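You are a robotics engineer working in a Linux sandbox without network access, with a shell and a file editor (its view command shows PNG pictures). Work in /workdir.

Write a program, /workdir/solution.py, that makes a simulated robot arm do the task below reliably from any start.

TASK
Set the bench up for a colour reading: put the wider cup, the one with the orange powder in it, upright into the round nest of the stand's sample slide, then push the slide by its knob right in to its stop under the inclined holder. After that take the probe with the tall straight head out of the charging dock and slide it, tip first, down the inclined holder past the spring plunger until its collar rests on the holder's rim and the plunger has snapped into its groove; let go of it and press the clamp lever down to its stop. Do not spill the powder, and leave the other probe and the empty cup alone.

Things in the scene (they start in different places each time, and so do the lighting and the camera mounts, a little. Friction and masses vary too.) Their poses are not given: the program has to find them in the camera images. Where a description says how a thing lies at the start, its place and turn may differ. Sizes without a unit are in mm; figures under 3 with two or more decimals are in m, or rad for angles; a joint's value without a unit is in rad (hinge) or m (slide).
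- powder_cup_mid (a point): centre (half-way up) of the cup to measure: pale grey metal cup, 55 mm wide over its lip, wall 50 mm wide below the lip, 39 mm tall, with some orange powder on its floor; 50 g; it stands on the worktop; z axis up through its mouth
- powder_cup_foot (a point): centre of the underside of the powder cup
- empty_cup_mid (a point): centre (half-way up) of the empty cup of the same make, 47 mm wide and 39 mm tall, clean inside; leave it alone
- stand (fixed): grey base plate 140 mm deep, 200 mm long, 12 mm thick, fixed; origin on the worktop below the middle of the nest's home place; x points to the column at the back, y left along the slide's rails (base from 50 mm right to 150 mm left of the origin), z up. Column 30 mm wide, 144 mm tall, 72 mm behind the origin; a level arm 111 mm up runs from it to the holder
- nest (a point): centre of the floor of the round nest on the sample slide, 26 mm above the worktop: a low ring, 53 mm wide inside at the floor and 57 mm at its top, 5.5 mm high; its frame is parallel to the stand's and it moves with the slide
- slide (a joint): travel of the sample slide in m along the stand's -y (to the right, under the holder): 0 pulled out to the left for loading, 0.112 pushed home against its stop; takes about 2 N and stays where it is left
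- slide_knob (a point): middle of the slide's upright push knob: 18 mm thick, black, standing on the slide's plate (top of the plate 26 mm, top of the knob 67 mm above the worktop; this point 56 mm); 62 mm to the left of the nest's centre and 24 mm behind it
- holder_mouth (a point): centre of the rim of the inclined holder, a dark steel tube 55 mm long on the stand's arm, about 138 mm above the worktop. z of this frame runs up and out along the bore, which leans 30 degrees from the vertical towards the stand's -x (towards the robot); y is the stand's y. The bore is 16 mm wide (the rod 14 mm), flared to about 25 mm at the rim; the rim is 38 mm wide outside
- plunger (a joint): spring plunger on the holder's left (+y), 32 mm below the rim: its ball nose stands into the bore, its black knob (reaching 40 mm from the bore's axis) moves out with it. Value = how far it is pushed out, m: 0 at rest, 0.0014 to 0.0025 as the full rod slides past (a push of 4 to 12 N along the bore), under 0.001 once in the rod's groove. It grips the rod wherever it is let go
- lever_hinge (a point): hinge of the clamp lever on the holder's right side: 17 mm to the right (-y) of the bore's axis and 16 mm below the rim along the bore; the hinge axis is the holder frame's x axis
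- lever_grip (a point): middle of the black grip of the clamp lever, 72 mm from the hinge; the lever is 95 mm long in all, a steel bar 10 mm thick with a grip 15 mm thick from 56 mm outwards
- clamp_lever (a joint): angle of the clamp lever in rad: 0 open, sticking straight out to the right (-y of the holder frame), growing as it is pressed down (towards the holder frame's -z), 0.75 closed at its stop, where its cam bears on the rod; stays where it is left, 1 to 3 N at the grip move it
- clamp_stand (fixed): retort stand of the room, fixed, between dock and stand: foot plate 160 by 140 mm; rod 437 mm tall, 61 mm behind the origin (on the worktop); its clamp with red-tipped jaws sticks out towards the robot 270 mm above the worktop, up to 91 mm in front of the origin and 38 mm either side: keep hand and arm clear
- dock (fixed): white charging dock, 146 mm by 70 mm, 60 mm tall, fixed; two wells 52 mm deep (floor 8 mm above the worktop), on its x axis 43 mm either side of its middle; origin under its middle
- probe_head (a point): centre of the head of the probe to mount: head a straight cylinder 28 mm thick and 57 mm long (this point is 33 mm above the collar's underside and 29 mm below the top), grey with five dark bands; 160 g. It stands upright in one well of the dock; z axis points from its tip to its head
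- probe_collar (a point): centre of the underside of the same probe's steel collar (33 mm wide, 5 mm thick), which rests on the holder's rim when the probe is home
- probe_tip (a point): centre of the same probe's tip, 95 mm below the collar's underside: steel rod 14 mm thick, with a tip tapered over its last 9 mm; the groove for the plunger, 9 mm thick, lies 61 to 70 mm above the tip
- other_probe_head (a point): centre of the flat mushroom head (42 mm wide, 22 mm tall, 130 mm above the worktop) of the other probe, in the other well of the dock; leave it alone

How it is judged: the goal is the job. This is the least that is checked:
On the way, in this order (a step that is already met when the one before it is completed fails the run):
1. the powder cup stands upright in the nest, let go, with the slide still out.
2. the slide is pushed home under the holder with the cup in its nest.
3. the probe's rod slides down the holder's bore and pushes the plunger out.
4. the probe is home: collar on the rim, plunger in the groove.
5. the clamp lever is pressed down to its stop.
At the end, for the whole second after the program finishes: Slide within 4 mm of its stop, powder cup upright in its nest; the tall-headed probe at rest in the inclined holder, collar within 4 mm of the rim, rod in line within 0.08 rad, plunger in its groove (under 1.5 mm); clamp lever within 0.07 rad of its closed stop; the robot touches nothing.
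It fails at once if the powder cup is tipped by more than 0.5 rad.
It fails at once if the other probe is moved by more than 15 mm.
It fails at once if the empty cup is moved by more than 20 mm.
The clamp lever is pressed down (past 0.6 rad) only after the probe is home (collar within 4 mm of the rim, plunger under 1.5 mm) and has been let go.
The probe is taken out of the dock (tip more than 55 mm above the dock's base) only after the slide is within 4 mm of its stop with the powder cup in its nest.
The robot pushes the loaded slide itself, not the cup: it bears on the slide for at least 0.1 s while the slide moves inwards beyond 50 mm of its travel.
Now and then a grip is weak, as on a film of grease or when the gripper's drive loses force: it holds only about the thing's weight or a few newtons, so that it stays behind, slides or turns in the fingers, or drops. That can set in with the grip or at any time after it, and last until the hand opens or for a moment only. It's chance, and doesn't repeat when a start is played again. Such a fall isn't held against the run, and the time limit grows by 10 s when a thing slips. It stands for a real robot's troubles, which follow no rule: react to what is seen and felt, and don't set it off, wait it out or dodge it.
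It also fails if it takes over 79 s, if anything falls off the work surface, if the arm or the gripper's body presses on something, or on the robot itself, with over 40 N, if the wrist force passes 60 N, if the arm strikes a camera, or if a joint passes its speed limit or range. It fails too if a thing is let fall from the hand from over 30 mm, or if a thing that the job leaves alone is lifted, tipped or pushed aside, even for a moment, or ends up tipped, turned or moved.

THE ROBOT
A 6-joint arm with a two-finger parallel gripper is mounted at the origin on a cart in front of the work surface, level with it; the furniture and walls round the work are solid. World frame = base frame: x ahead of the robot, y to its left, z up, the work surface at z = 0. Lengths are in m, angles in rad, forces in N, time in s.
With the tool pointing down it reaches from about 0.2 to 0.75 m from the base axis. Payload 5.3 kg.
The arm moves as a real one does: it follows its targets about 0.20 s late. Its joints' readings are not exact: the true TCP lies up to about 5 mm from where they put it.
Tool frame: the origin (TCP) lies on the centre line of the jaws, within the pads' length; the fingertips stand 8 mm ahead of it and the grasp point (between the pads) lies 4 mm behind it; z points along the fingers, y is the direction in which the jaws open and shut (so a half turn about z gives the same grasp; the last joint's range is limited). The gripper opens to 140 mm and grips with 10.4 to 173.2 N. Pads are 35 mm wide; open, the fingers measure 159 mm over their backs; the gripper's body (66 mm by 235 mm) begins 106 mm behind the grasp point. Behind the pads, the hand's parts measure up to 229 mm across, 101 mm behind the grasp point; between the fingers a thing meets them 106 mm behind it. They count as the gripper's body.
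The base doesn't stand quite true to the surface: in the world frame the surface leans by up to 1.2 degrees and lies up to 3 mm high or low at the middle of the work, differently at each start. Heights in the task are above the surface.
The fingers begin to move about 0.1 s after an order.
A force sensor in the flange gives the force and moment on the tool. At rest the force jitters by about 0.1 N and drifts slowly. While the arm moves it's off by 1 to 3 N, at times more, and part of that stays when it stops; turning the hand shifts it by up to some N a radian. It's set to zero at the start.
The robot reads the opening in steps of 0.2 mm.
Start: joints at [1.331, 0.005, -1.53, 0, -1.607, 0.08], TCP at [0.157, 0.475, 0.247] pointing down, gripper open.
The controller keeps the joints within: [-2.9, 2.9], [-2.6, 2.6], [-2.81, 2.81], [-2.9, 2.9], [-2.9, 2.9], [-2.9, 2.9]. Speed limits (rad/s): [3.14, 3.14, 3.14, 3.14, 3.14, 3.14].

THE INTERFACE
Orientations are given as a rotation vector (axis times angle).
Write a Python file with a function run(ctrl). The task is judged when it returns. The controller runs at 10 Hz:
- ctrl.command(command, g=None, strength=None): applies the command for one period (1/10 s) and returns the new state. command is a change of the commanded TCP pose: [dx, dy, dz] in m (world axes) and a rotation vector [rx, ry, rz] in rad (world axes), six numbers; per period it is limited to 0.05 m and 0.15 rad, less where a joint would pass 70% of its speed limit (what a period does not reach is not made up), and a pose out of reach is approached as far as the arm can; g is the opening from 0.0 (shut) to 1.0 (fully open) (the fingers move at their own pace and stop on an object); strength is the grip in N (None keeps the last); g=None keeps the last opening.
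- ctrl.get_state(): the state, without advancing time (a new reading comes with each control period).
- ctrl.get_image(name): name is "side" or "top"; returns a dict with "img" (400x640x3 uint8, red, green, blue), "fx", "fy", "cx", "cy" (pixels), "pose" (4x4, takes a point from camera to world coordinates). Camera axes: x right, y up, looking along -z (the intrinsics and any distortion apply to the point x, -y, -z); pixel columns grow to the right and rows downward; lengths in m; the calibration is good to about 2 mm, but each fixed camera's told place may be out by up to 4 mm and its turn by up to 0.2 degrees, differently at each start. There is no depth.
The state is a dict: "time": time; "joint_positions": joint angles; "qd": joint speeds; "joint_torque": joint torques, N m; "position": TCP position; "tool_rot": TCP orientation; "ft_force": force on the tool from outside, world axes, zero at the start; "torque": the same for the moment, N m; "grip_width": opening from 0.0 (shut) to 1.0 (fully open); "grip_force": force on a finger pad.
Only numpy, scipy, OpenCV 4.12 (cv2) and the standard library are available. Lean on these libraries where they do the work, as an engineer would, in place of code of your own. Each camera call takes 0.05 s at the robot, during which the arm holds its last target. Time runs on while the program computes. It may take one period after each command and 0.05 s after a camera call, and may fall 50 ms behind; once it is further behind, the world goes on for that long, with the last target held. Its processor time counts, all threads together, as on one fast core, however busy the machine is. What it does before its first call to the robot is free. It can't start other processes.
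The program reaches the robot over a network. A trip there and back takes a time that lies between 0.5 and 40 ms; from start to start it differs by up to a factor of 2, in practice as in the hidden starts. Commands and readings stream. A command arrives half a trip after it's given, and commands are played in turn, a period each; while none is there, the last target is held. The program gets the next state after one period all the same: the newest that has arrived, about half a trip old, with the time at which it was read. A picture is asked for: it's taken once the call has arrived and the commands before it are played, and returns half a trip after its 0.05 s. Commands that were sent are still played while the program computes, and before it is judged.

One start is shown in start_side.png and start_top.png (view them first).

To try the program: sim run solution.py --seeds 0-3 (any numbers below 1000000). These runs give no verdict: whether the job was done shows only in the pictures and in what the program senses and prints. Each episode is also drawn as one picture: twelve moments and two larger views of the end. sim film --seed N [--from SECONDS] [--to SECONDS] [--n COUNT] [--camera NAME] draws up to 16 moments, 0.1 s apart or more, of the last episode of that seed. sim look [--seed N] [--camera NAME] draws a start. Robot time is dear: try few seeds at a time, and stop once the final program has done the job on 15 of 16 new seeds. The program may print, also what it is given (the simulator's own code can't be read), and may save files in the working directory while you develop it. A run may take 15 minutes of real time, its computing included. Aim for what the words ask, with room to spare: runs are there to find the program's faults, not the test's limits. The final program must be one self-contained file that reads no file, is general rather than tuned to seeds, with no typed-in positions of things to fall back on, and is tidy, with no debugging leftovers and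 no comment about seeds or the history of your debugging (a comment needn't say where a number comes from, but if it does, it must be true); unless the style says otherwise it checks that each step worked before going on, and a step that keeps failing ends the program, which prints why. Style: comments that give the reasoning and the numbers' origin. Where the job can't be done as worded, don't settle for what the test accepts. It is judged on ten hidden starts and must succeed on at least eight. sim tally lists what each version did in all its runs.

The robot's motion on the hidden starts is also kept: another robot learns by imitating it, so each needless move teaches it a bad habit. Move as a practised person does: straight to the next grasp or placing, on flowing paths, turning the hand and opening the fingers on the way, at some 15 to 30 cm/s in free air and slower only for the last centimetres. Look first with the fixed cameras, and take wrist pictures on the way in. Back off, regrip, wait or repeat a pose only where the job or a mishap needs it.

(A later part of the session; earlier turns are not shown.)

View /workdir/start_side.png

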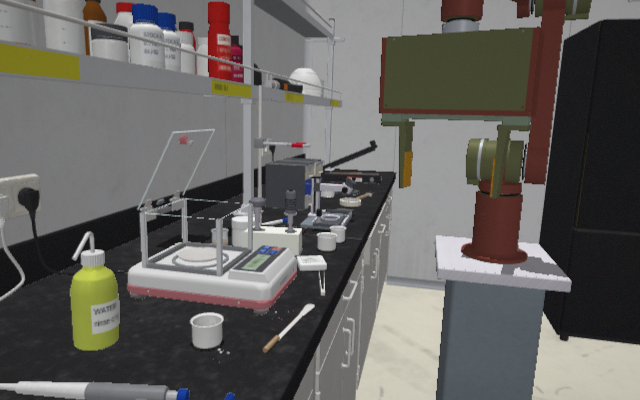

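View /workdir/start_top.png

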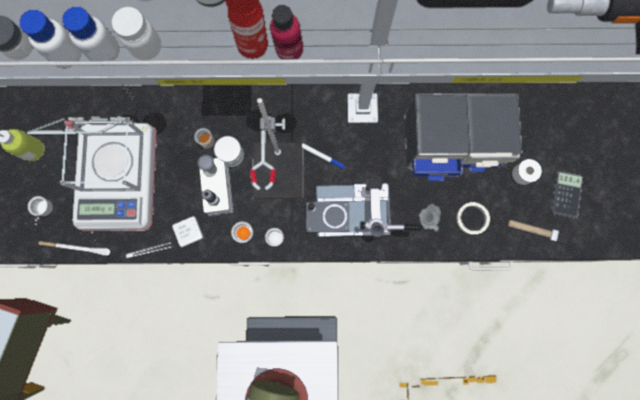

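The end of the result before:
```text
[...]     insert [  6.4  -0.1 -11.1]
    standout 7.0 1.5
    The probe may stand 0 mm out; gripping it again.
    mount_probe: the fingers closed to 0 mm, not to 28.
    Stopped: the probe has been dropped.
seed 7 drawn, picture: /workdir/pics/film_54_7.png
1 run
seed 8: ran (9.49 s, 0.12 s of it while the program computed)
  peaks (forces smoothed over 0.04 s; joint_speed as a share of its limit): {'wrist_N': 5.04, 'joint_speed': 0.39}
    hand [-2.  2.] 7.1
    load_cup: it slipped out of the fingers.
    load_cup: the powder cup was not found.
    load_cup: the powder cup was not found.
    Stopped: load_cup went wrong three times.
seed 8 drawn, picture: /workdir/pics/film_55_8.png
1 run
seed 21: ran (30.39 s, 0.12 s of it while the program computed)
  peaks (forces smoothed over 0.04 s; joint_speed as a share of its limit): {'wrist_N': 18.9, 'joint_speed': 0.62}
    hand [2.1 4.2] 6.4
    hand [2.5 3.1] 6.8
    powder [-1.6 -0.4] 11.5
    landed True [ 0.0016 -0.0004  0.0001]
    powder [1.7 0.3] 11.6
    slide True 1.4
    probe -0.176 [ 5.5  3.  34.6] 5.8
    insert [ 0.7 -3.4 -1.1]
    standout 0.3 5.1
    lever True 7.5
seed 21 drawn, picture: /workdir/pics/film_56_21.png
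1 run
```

```bash
cd /workdir; cat p1.py p2.py p3.py; tail -40 inj_swing.py; tail -50 inj_drop.py
```

View /workdir/pics/film_54_7.png

View /workdir/pics/film_55_8.png

```text
"""Set the bench up for a colour reading: cup into the nest, slide home, probe into the holder, clamp shut.

The scene is measured once with the two fixed cameras. Their told poses and the arm's readings may
disagree by a centimetre, more than the nest or the bore forgive, so the cup and the probe are looked at
again in the hand, close to their goals, where the camera's error is the same for thing and goal. The
last millimetres are felt with the wrist sensor.

Units are m, rad, N and s. Sizes come from the task's description unless marked "pictures" (measured in
camera pictures of the bench) or "runs" (measured on the moving robot).
"""
import itertools
from collections import deque

import cv2
import numpy as np
from scipy.ndimage import map_coordinates
from scipy.spatial.transform import Rotation

EX, EY, EZ = np.eye(3)

# Cups.
CUP_HEIGHT, CUP_LIP, EMPTY_LIP = 0.039, 0.0275, 0.0235
POWDER_RADIUS, POWDER_TOP = 0.018, 0.018                         # the heap's outline from above: pictures

# Stand, in its own frame.
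NEST_FLOOR, NEST_TOP, SLIDE_TRAVEL = 0.026, 0.0315, 0.112
KNOB, KNOB_RADIUS = np.array([0.024, 0.062, 0.056]), 0.009       # x and y count from the nest's centre
LEAN = np.radians(30)
MOUTH = np.array([-0.050, 0.0, 0.138])                           # x: pictures
HOLDER = Rotation.from_rotvec(-LEAN * EY).as_matrix()            # columns: the holder frame's axes
HINGE, LEVER_ARM, LEVER_STOP = np.array([0.0, -0.017, -0.016]), 0.072, 0.75     # in the holder frame

# Dock and probe. Lengths along the probe count from the underside of its collar.
DOCK_TOP, WELL_OFFSET, WELL_FLOOR = 0.060, 0.043, 0.008
ROD_LENGTH, PROBE_TOP, HEAD_WIDTH = 0.095, 0.062, 0.028
COLLAR_IN_DOCK = WELL_FLOOR + ROD_LENGTH
CLAMP_HEIGHT = 0.270

# Hand: half a pad's width, a finger's thickness, and how far the tips stand ahead of the TCP.
PAD, FINGER, FINGERTIP = 0.0175, 0.0095, 0.008

# The part of the bench that is searched (x from, x to, y from, y to): what lies within the arm's reach.
BENCH = (0.30, 0.72, -0.50, 0.38)
CUP_REACH = 0.64


class Failure(Exception):
    """A step did not work and cannot be put right."""


class Mishap(Exception):
    """A step went wrong in a way that another try may put right."""


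def unit(v):
    return v / np.linalg.norm(v, axis=-1, keepdims=True)


def yawed(yaw):
    return Rotation.from_rotvec(np.multiply.outer(yaw, EZ)).as_matrix()


def place(points, origin, yaw):
    """Points of a thing's own frame in the world; origin and yaw may be batches."""
    return points @ np.swapaxes(yawed(yaw), -1, -2) + np.asarray(origin)[..., None, :]


# ---------------------------------------------------------------------------------------------- seeing

def grey(rgb):
    return rgb @ np.full(3, 1 / 3, np.float32)


def warmth(rgb):
    """Bright on the olive, red and orange hand, dark on the grey and white bench, whatever the light."""
    return np.clip(300 * (rgb @ np.float32([0.5, 0.5, -1])) / (grey(rgb) + 20), 0, 100)


def change_from(before):
    """Bright where something has come into view, so that the cluttered background drops out."""
    return lambda rgb: np.minimum(grey(np.abs(rgb - before.rgb)), 70)


class View:
    """One picture with its camera model; shade turns the colours into the brightness that is looked at."""
    ZOOM = 3        # cubic enlargement, so that linear lookups do not favour whole pixels

    def __init__(self, shot, shade=grey, shift=(0.0, 0.0)):
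        self.rgb = shot["img"].astype(np.float32)
        self.grey = shade(self.rgb)
        self.fine = cv2.resize(self.grey, None, fx=self.ZOOM, fy=self.ZOOM, interpolation=cv2.INTER_CUBIC)
        self.axes, self.eye = shot["pose"][:3, :3], shot["pose"][:3, 3]
        self.focal = np.array([-shot["fx"], shot["fy"]])
        self.centre = np.array([shot["cx"], shot["cy"]]) + shift

    def pixels(self, points):
        q = (points - self.eye) @ self.axes
        return self.centre + self.focal * q[..., :2] / q[..., 2:]

    def brightness(self, points):
        uv = (self.pixels(points) + 0.5) * self.ZOOM - 0.5
        return map_coordinates(self.fine, [uv[..., 1], uv[..., 0]], order=1, mode="nearest")

    def steps(self, edges):
        """Brightness steps across edges, whose rows are in turn a point inside and a point outside."""
        value = self.brightness(edges)
        return value[..., 0::2] - value[..., 1::2]

    def plan(self, image, z, cell=0.0025):
        """The bench at height z redrawn true to scale, and the world point of every cell."""
        x, y = np.meshgrid(np.arange(*BENCH[:2], cell), np.arange(*BENCH[2:], cell), indexing="ij")
        points = np.dstack([x, y, np.full_like(x, z)])
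        uv = self.pixels(points).astype(np.float32)
        return cv2.remap(image, uv[..., 0], uv[..., 1], cv2.INTER_LINEAR), points


# An edge is sampled about a pixel (2.7 mm in the top view) to either side.
HALF_EDGE = 0.0025


def pairs(points, outward):
    offset = HALF_EDGE * outward
    return np.stack([points - offset, points + offset], axis=-2).reshape(-1, 3)


def line(start, end, outward, count=10):
    """Straight edge; outward points to its dark side."""
    return pairs(np.linspace(start, end, count), np.asarray(outward, float))


def circle(centre, radius, sign=1, span=(-np.pi, np.pi), count=32, axes=(EX, EY)):
    """Round edge, bright inside for sign 1 and dark inside for sign -1."""
    angle = span[0] + (np.arange(count) + 0.5) / count * (span[1] - span[0])
    radial = np.outer(np.cos(angle), axes[0]) + np.outer(np.sin(angle), axes[1])
    return pairs(np.asarray(centre) + radius * radial, sign * radial)


def flanks(view, base, axis, radius, start, end, count):
    """The two outlines of a cylinder as the view sees it."""
    side = unit(np.cross(axis, base - view.eye))
    return np.vstack([line(base + start * axis + s * radius * side, base + end * axis + s * radius * side,
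                           s * side, count) for s in (1, -1)])


def vote(steps):
    """Mean edge evidence. The root keeps a few glaring edges from outvoting many faint ones."""
    return np.mean(steps / np.sqrt(np.abs(steps) + 10.0), axis=-1)


def search(score, start, reach, cells=5, rounds=6):
    """Maximise a batched score: a grid over start +- reach, then ever finer ones round the best cell."""
    best, reach = np.asarray(start, float), np.asarray(reach, float)
    for _ in range(rounds):
        trial = best + reach * np.array(list(itertools.product(np.linspace(-1, 1, cells), repeat=len(best))))
        value = score(trial)
        best, reach, cells = trial[np.argmax(value)], reach * min(1.2 / (cells - 1), 0.6), 3
    return best, value.max()


def match(image, points, template):
    """Where a template fits a plan best, and its correlation there."""
    result = cv2.matchTemplate(image, template.astype(np.float32), cv2.TM_CCOEFF_NORMED)
    row, col = np.unravel_index(np.argmax(result), result.shape)
    return points[row + template.shape[0] // 2, col + template.shape[1] // 2].copy(), result[row, col]


def patch(half, cell=0.0025):
    """x and y of a square template's cells."""
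    n = round(half / cell)
    return np.mgrid[-n:n + 1, -n:n + 1] * cell


def level(xy, z):
    xy = np.asarray(xy)
    return np.concatenate([xy, np.full(xy.shape[:-1] + (1,), z)], axis=-1)


def fit_lip(top, guess, reach, span=(-np.pi, np.pi)):
    """Centre of the powder cup's lip near a guess, at the guess's height, and the edge evidence."""
    lip = circle([0, 0, 0], CUP_LIP, span=span, count=48)
    xy, evidence = search(lambda p: vote(top.steps(lip + level(p, guess[2])[:, None])),
                          guess[:2], [reach, reach], cells=int(reach / 0.001) + 1)
    return level(xy, guess[2]), evidence


def find_powder_cup(top, floor):
    """Lip centre of the powder cup standing at the given height, or None.

    Orange blobs are only candidates, since a beaker and the finger pads are orange too: the cup is the
    one with a lip of the right size round it.
    """
    rgb, points = top.plan(top.rgb, floor + 0.005)
    red, green, blue = np.moveaxis(rgb, 2, 0)
    orange = (red - blue > 50) & (red > 1.3 * green) & (green > 1.4 * blue) & (points[..., 0] < CUP_REACH)
    count, labels, stats, _ = cv2.connectedComponentsWithStats(orange.astype(np.uint8))
    fits = [fit_lip(top, points[labels == i].mean(axis=0) + (CUP_HEIGHT - 0.005) * EZ, 0.010)
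            for i in range(1, count) if stats[i, cv2.CC_STAT_AREA] > 40]
    lip, evidence = max(fits, key=lambda fit: fit[1], default=(None, 0.0))
    return lip if evidence > 4.0 else None


def find_empty_cup(top):
    """Lip centre of the empty cup: a pale disc of its size, with dark worktop all round."""
    image, points = top.plan(np.log(top.grey + 20), CUP_HEIGHT)
    radius = np.hypot(*patch(0.0325))
    lip, fit = match(image, points, radius < EMPTY_LIP)
    return lip


def find_clamp(top):
    """Middle of the retort clamp's two red jaws."""
    image, points = top.plan(top.rgb[..., 0] - top.rgb[..., 1:].max(axis=2), CLAMP_HEIGHT)
    x, y = patch(0.05)
    middle, fit = match(image, points, (abs(x) < 0.016) & (abs(abs(y) - 0.024) < 0.006))    # pictures
    if fit < 0.5:
        raise Failure("the retort clamp was not found")
    return middle


def fit_ring(top, guess):
    """Centre of the nest's bright ring (27 to 33 mm in radius; pictures)."""
    ring = np.vstack([circle([0, 0, 0], 0.033), circle([0, 0, 0], 0.027, -1)])
    xy, _ = search(lambda p: vote(top.steps(ring + level(p, guess[2])[:, None])), guess[:2], [0.004, 0.004])
    return level(xy, guess[2])


def find_stand(top, height):
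    """The stand's origin, its yaw and the slide's travel, for a worktop at height(y)."""
    image, points = top.plan(top.grey, NEST_TOP)
    ring, fit = match(image, points, np.exp(-((np.hypot(*patch(0.04)) - 0.030) / 0.003) ** 2))
    if fit < 0.5:
        raise Failure("the nest was not found")
    floor = height(ring[1])
    nest = fit_ring(top, level(ring[:2], floor + NEST_TOP)) - NEST_TOP * EZ

    # The slide starts a little way in, so the ring leaves two things open: the yaw, which the rails and
    # the base's long edges give, and the travel, which the fixed edges across them give (all: pictures).
    along = np.vstack([line([0.085, 0.145, 0.012], [0.085, 0.06, 0.012], EX, 15),
                       line([-0.052, 0.145, 0.024], [-0.052, 0.03, 0.024], -EX, 20),
                       line([-0.042, 0.145, 0.024], [-0.042, 0.08, 0.024], EX, 10),
                       line([0.042, 0.145, 0.024], [0.042, 0.08, 0.024], -EX, 10),
                       line([-0.037, -0.035, 0.127], [-0.037, -0.068, 0.127], EX, 8),
                       line([-0.047, -0.035, 0.124], [-0.047, -0.068, 0.124], -EX, 8)])
    across = np.vstack([line([0.055, 0.150, 0.012], [0.080, 0.150, 0.012], EY, 10),
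                        line([0.0, 0.011, 0.121], [0.045, 0.011, 0.121], EY, 10),
                        line([0.0, -0.011, 0.121], [0.045, -0.011, 0.121], -EY, 10),
                        circle(MOUTH + HOLDER @ [0, 0.035, -0.032], 0.007, -1, count=10)])
    model = np.vstack([along, across])

    def origin(yaw, travel):
        return nest - (SLIDE_TRAVEL - travel)[..., None] * yawed(yaw)[..., 1]

    yaws = np.arange(-0.6, 0.6, 0.015)
    yaw = yaws[np.argmax(vote(top.steps(place(along, origin(yaws, np.zeros_like(yaws)), yaws))))]
    (yaw, travel), evidence = search(lambda p: vote(top.steps(place(model, origin(*p.T), p[:, 0]))),
                                     [yaw, 0.012], [0.03, 0.018], cells=13)
    if evidence < 2.0:
        raise Failure("the stand's rails were not found")
    return origin(yaw, np.array(travel)), yaw, travel


def find_dock(top, height):
    """The dock's origin and yaw, with the yaw chosen so that the tall probe stands on its +x side."""
    image, points = top.plan(top.grey, DOCK_TOP)
    x, y = patch(0.085)

    def outline(yaw):
        u, v = x * np.cos(yaw) + y * np.sin(yaw), y * np.cos(yaw) - x * np.sin(yaw)
        return ((abs(u) < 0.073) & (abs(v) < 0.035)) * np.where(np.hypot(abs(u) - WELL_OFFSET, v) < 0.02, 0.4, 1)

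    (middle, fit), yaw = max(((match(image, points, outline(a)), a) for a in np.arange(-0.8, 0.81, 0.1)),
                             key=lambda found: found[0][1])
    floor = height(middle[1])
    rim = np.vstack([line([-0.068, 0.035 * s, DOCK_TOP], [0.068, 0.035 * s, DOCK_TOP], s * EY, 24) for s in (1, -1)]
                    + [line([0.073 * s, -0.03, DOCK_TOP], [0.073 * s, 0.03, DOCK_TOP], s * EX, 14) for s in (1, -1)])
    pose, evidence = search(lambda p: vote(top.steps(place(rim, level(p[:, :2], floor), p[:, 2]))),
                            [*middle[:2], yaw], [0.012, 0.012, 0.15], cells=9)
    if fit < 0.4 or evidence < 3.0:
        raise Failure("the dock was not found")
    origin = level(pose[:2], floor)
    tops = [fit_probe_top(top, origin + yawed(a) @ [WELL_OFFSET, 0, COLLAR_IN_DOCK + PROBE_TOP])
            for a in (pose[2], pose[2] + np.pi)]
    tall = int(tops[1][1] > tops[0][1])
    return origin, pose[2] + tall * np.pi


def fit_probe_top(top, guess, reach=0.004):
    """The tall probe's top: a grey ring round a dark socket 10 mm wide (pictures), which the other lacks."""
    socket = circle([0, 0, 0], 0.005, -1, count=16)
    xy, evidence = search(lambda p: np.sort(top.steps(socket + level(p, guess[2])[:, None]))[:, :12].mean(axis=1),
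                          guess[:2], [reach, reach], cells=int(reach / 0.0007) + 1)
    return level(xy, guess[2]), evidence


def side_offset(side, signed, unsigned):
    """By how much (x, z) a model must be moved to fit the side picture."""
    def score(p):
        move = np.insert(p, 1, 0.0, axis=1)[:, None]
        return vote(np.hstack([side.steps(signed + move), np.abs(side.steps(unsigned + move))]))
    (dx, dz), evidence = search(score, [0, 0], [0.022, 0.022], cells=23)
    return np.array([dx, 0.0, dz])


def stand_side_offset(side, origin, yaw, travel):
    """Fit the black plunger and slide knobs, the pale level arm and the nest's ring (sizes: pictures)."""
    nest = (SLIDE_TRAVEL - travel) * EY
    signed = np.vstack([circle(MOUTH + HOLDER @ [0, 0.038, -0.032], 0.009, -1, count=32, axes=(EX, EZ)),
                        circle(nest + KNOB, 0.010, -1, count=12, axes=(EX, EZ)),
                        line([-0.015, -0.011, 0.121], [0.045, -0.011, 0.121], EZ, 14),
                        line([-0.015, 0.011, 0.101], [0.045, 0.011, 0.101], -EZ, 14),
                        line(nest + [-0.015, 0.031, NEST_FLOOR], nest + [0.015, 0.031, NEST_FLOOR], -EZ, 8)])
    return side_offset(side, place(signed, origin, yaw), np.empty((0, 3)))


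def dock_side_offset(side, origin, yaw):
    """Fit the two probes' outlines and the far edge of the dock's white top."""
    tall, other = place(np.array([[WELL_OFFSET, 0, 0], [-WELL_OFFSET, 0, 0]]), origin, yaw)
    crown = tall + (COLLAR_IN_DOCK + PROBE_TOP) * EZ
    outlines = np.vstack([flanks(side, tall, EZ, 0.014, 0.112, 0.160, 8), flanks(side, tall, EZ, 0.007, 0.066, 0.09, 5),
< truncated lines 320-882 >
        spheres = np.vstack([fixtures(scene), other_probe(scene)])

        def room(yaw, tilt):
            return clearance(spheres, [self.above_probe(up, yaw, tilt) for up in (0.0, 0.03, OUT_OF_WELL, 0.11, 0.15)],
                             attitude(yaw, tilt), PROBE_OPEN)

        self.probe_yaw, self.probe_tilt = roomiest(
            itertools.product(np.linspace(-1.2, 1.2, 25), (0.0, 0.15, 0.3, 0.45)), room, 0.016)

    def above_probe(self, up, yaw, tilt):
        """The way to and from the grasp: straight up until the rod is out, then back along the fingers."""
        along = attitude(yaw, tilt)[:, 2]
        return self.head + min(up, OUT_OF_WELL) * EZ + max(up - OUT_OF_WELL, 0.0) * along / along[2]

    def by_dock(self, up):
        return self.at(self.above_probe(up, self.probe_yaw, self.probe_tilt), self.probe_yaw, self.probe_tilt)

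    def before_clamp(self, y, z, share):
        """A pose in front of the retort clamp, 75 mm off its tips, with a share of the grasp's turn."""
        x = min(self.scene.clamp[0] - 0.105, self.head[0] - 0.02)
        return self.at(np.array([x, self.scene.clamp[1] + y, z]), share * self.probe_yaw, share * self.probe_tilt)

    def mount_probe(self, again):
        arm, scene = self.arm, self.scene
        self.error = self.dock_error
        way = [(self.by_dock(0.095), FREE, 0.03), (self.by_dock(0.05), 0.16, 0.01), (self.by_dock(0.0), 0.12, 0)]
        if again:
            arm.release(PROBE_OPEN)
            if np.linalg.norm((arm.position - self.head)[:2]) > 0.06:
                raise Failure("the probe has been dropped")
            way = way[-1:] if arm.target[2] < self.head[2] + 0.06 else way[-2:]
        else:
            # Draw away from the knob, rising until the body is above the clamp and the tips above the probes.
            beside = min(arm.target[1] + 0.08 - scene.clamp[1], -0.15)
            way = [(arm.moved(0.015 * scene.axes[:, 1] + 0.035 * EZ), 0.20, 0.02),
                   (self.before_clamp(beside, 0.18, 0.0), FREE, 0.08),
                   (self.before_clamp(0.08, 0.23, 0.9), FREE, 0.06)] + way
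        arm.go(*way, width=PROBE_OPEN, once=lambda: arm.position[2] > 0.09)
        self.seat_probe(self.insert_probe())

    def insert_probe(self):
        """Carry the probe to the holder and slide it in; returns how far short of home the hand stopped."""
        arm, scene = self.arm, self.scene
        bore = scene.holder[:, 2]
        yaw, lean = np.arctan2(-bore[1], -bore[0]), np.arccos(bore[2])      # these take up the worktop's slope
        turn = self.probe_tilt                                              # of the hand against the probe
        collar = PROBE_DEPTH * np.array([-np.sin(turn), 0, np.cos(turn)])   # in the tool frame

        def tip_at(out, steeper=0.0):
            """The pose with the probe's tip on the bore's axis, this far outside the rim."""
            tip = collar + ROD_LENGTH * np.array([-np.sin(turn), 0, np.cos(turn)])
            tilt = lean + turn - steeper
            return pose(scene.mouth + out * bore - attitude(yaw, tilt) @ tip, yaw, tilt)

        # From the far well the way leads over the other probe, 141 mm tall. The standoff leaves room for
        # a probe that has slid down in the fingers.
        rise = 0.165 if np.cos(scene.dock_yaw) > 0 else 0.125
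        standoff = 0.035
        self.take(HEAD_WIDTH, PROBE_FORCE,
                  (self.by_dock(OUT_OF_WELL), 0.15, 0.008), (self.by_dock(rise), 0.22, 0.04),
                  (self.before_clamp(0.08, 0.295, 0.8), FREE, 0.06),
                  (tip_at(standoff + 0.015), FREE, 0.03), (tip_at(standoff), 0.10, 0), free_at=0.055)

        for _ in range(3):
            # See how the probe lies in the hand. The cameras' and the joints' errors go into the result,
            # which is just what aiming needs.
            (top, *top_hand), (side, *side_hand) = arm.look("top", "side")
            collar, angle, evidence = fit_held_probe(
                (View(top, change_from(scene.top)), *top_hand),
                (View(side, change_from(scene.side), scene.side_shift), *side_hand), -turn, np.linalg.norm(collar))
            if evidence < 2.0:
                raise Failure("the probe was not seen in the hand")
            swing, turn = -angle - turn, -angle
            if lean + turn > 1.2:       # the body would come down on the holder
                raise Failure("the probe has swung too far in the fingers")

            if swing < 0.1:
                entered = 0.0
                arm.go((tip_at(0.016), 0.08, 0.008), (tip_at(0.0), 0.06, 0))
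            else:
                # A probe that has swung down may swing again if the hand just leans further. So its tip
                # goes into the flare first, which holds it while the hand turns about it.
                print(f"The probe has swung by {swing:.2f} rad in the fingers.")
                entered = 0.008
                arm.go((tip_at(0.016, swing), 0.08, 0.008), (tip_at(-0.005, swing), 0.03, 0.003),
                       (tip_at(-0.007, swing / 2), 0.06, 0.01), (tip_at(-entered), 0.06, 0))
            short = self.push_home(ROD_LENGTH - entered, tip_at(-ROD_LENGTH)[:3])
            print('insert',((arm.position - tip_at(-ROD_LENGTH)[:3])@scene.holder*1e3).round(1)) #DBG
            if short < 0.055:           # past the plunger, which holds it from here on
                # The pads centre the probe, so its place between them is the hand's error here. Along x
                # the error was last seen at the cup, and is trusted by half.
                self.error = 0.5 * self.error[0] * EX + attitude(yaw, 0.0)[:, 1] * collar[1]
                return short
            print("The probe has caught at the holder's mouth; looking again.")
            arm.go((tip_at(standoff), 0.10, 0))
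        raise Failure("the probe could not be brought into the bore")

    def push_home(self, distance, home):
        """Push along the bore, yielding sideways, until the collar meets the rim, which is expected after
        distance, with the TCP at home. Returns how far short of that the TCP is.

        Along the bore the arm gives 14 N/mm (runs), hence the crawl at the end. There, 15 N is more than
        the plunger takes; on the way the rod jolts by up to 18 N (runs). Pushing 20 mm further lets
        slipping fingers slide down to the collar and bear on that.
        """
        def speed(done):
            return min(0.03 + done, np.interp(distance - done, [0.004, 0.010, 0.022], [0.007, 0.015, 0.045]))

        def limit(done):
            return 25.0 if 0.012 < distance - done < 0.060 else 15.0

        bore = self.scene.holder[:, 2]
        self.arm.feel(-bore, distance + 0.020, limit, speed, give=0.00008)
        return bore @ (self.arm.position - home)

    def seat_probe(self, short):
        """Let go and see that the probe is home. If it has been left standing out, grip again and push on."""
        arm, scene = self.arm, self.scene
        bore = scene.holder[:, 2]
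        for _ in range(3):
            arm.release(PROBE_OPEN)
            side = View(arm.ctrl.get_image("side"), shift=scene.side_shift)
            seen = probe_standout(side, scene, max(short, 0.0) + 0.008)
            out = max(short, 0.0) if seen is None else seen
            # Picture and hand are each good to about 2 mm (runs): either both say that the probe is about
            # home, or, as after a slip, the picture alone says so clearly.
            if (abs(short) < 0.004 and out < 0.005) or (seen is not None and seen < 0.0025):
                return
            print(f"The probe may stand {out * 1000:.0f} mm out; gripping it again.")
            arm.go((arm.moved((out - short) * bore), 0.08, 0))
            arm.step()
            arm.grip(HEAD_WIDTH, PROBE_FORCE)
            short = self.push_home(out, arm.position - out * bore)
        raise Failure("the probe does not go home")

    # -- lever

    def press_lever(self, again):
        """Press the grip down along its arc with the shut fingertips. The hand stands upright, since
        leaning along the bore its body would come down on the probe's head."""
        arm, scene = self.arm, self.scene
        left, bore = scene.holder[:, 1], scene.holder[:, 2]

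        def pressing(angle, up=0.0):
            bar = scene.holder @ [0, -np.cos(angle), -np.sin(angle)]
            # The grip slopes down outwards, so it is the fingers' edge on the hinge's side that bears on it.
            edge = scene.mouth + scene.holder @ HINGE + LEVER_ARM * bar + 0.0075 * unit(np.cross(bar, scene.axes[:, 0]))
            return self.at(edge - FINGER * left + (FINGERTIP + up) * EZ, scene.yaw, 0.0)

        last = LEVER_STOP - 0.16        # 11 mm early: the stop has come up to 8 mm sooner than reckoned (runs)
        way = [(pressing(0.0, up=0.04), 0.22, 0.03)] + [(pressing(a), 0.08, 0.01) for a in np.linspace(0.0, last, 4)]
        if not again:
            # Draw the open fingers off the head, 12 mm beyond its top, and shut them while swinging over.
            off = self.at(scene.mouth + (PROBE_TOP + 0.024 + PAD * np.sin(self.probe_tilt)) * bore, *arm.target[3:])
            off = arm.moved(bore * (bore @ (off[:3] - arm.target[:3])))
            beside = pose(off[:3] - 0.075 * left, off[3], 0.6 * off[4])
            way = [(off, 0.18, 0.012), (beside, 0.22, 0.04)] + way
        arm.go(*way, width=0.0, once=lambda: left @ (arm.position - scene.mouth) < -0.04)
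        arm.step()
        onward = unit(pressing(LEVER_STOP + 0.05)[:3] - pressing(last)[:3])
        stopped = arm.feel(onward, 0.026, lambda done: 5.0)
        short = onward @ (pressing(LEVER_STOP)[:3] - arm.position)
        print('lever',stopped,round(short*1e3,1)) #DBG
        arm.go((arm.moved(-0.02 * onward + 0.025 * EZ), 0.15, 0))
        if not stopped or short > 0.012:
            raise Mishap("the lever did not reach its stop")


def run(ctrl):
    try:
        job = Job(ctrl)
        for step in (job.load_cup, job.push_slide, job.mount_probe, job.press_lever):
            for attempt in range(3):
                try:
                    step(again=attempt > 0)
                    break
                except Mishap as mishap:
                    if job.arm.holding:         # another try would begin by letting it fall
                        raise Failure(str(mishap)) from mishap
                    print(f"{step.__name__}: {mishap}.")
            else:
                raise Failure(f"{step.__name__} went wrong three times")
    except Failure as failure:
        print(f"Stopped: {failure}.")
            way = [(off, 0.18, 0.012), (beside, 0.22, 0.04)] + way
        arm.go(*way, width=0.0, once=lambda: left @ (arm.position - scene.mouth) < -0.04)
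        arm.step()
        onward = unit(pressing(LEVER_STOP + 0.05)[:3] - pressing(last)[:3])
        stopped = arm.feel(onward, 0.026, lambda done: 5.0)
        short = onward @ (pressing(LEVER_STOP)[:3] - arm.position)
        print('lever',stopped,round(short*1e3,1)) #DBG
        arm.go((arm.moved(-0.02 * onward + 0.025 * EZ), 0.15, 0))
        if not stopped or short > 0.012:
            raise Mishap("the lever did not reach its stop")


def run(ctrl):
    try:
        job = Job(ctrl)
        for step in (job.load_cup, job.push_slide, job.mount_probe, job.press_lever):
            for attempt in range(3):
                try:
                    step(again=attempt > 0)
                    break
                except Mishap as mishap:
                    if job.arm.holding:         # another try would begin by letting it fall
                        raise Failure(str(mishap)) from mishap
                    print(f"{step.__name__}: {mishap}.")
            else:
                raise Failure(f"{step.__name__} went wrong three times")
    except Failure as failure:
        print(f"Stopped: {failure}.")
_p=Job.plan_probe_grasp
def _plan(s): _p(s);s.probe_tilt=.35
Job.plan_probe_grasp=_plan
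_t=Job.take
def _take(s,w,f,*way,**k):
    return _t(s,w,f,*way,**k)
_i=Job.insert_probe
def _ins(s):
    s.probe_tilt_real=s.probe_tilt;bd=s.by_dock;poses={};
    s.by_dock=lambda up:s.at(s.above_probe(up,s.probe_yaw,.35),s.probe_yaw,.35)
    s.probe_tilt=0.;return _i(s)
Job.insert_probe=_ins
            edge = scene.mouth + scene.holder @ HINGE + LEVER_ARM * bar + 0.0075 * unit(np.cross(bar, scene.axes[:, 0]))
            return self.at(edge - FINGER * left + (FINGERTIP + up) * EZ, scene.yaw, 0.0)

        last = LEVER_STOP - 0.16        # 11 mm early: the stop has come up to 8 mm sooner than reckoned (runs)
        way = [(pressing(0.0, up=0.04), 0.22, 0.03)] + [(pressing(a), 0.08, 0.01) for a in np.linspace(0.0, last, 4)]
        if not again:
            # Draw the open fingers off the head, 12 mm beyond its top, and shut them while swinging over.
            off = self.at(scene.mouth + (PROBE_TOP + 0.024 + PAD * np.sin(self.probe_tilt)) * bore, *arm.target[3:])
            off = arm.moved(bore * (bore @ (off[:3] - arm.target[:3])))
            beside = pose(off[:3] - 0.075 * left, off[3], 0.6 * off[4])
            way = [(off, 0.18, 0.012), (beside, 0.22, 0.04)] + way
        arm.go(*way, width=0.0, once=lambda: left @ (arm.position - scene.mouth) < -0.04)
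        arm.step()
        onward = unit(pressing(LEVER_STOP + 0.05)[:3] - pressing(last)[:3])
        stopped = arm.feel(onward, 0.026, lambda done: 5.0)
        short = onward @ (pressing(LEVER_STOP)[:3] - arm.position)
        print('lever',stopped,round(short*1e3,1)) #DBG
        arm.go((arm.moved(-0.02 * onward + 0.025 * EZ), 0.15, 0))
        if not stopped or short > 0.012:
            raise Mishap("the lever did not reach its stop")


def run(ctrl):
    try:
        job = Job(ctrl)
        for step in (job.load_cup, job.push_slide, job.mount_probe, job.press_lever):
            for attempt in range(3):
                try:
                    step(again=attempt > 0)
                    break
                except Mishap as mishap:
                    if job.arm.holding:         # another try would begin by letting it fall
                        raise Failure(str(mishap)) from mishap
                    print(f"{step.__name__}: {mishap}.")
            else:
                raise Failure(f"{step.__name__} went wrong three times")
    except Failure as failure:
        print(f"Stopped: {failure}.")
_s=Arm.step;F={'cup':0,'lift':0,'bore':0}
def _step(s,target=None,width=None,strength=None):
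    import sys
    who=sys._getframe(1).f_code.co_name
    if s.holding==CUP_WIDTH and s.position[2]>.09 and s.position[1]<-.03 and F['cup']<3:
        F['cup']+=1;width=.062 if F['cup']<3 else 0.
    if s.holding==HEAD_WIDTH and who=='go' and F['lift']<7 and s.position[1]>.1:
        F['lift']+=1;width=.036 if F['lift']<7 else 0.;s.strength=0
    if s.holding==HEAD_WIDTH and who=='feel' and F['bore']<2:
        if s.position[2]<.205: F['bore']=2;width=.0305
    _s(s,target,width,strength)
Arm.step=_step
```

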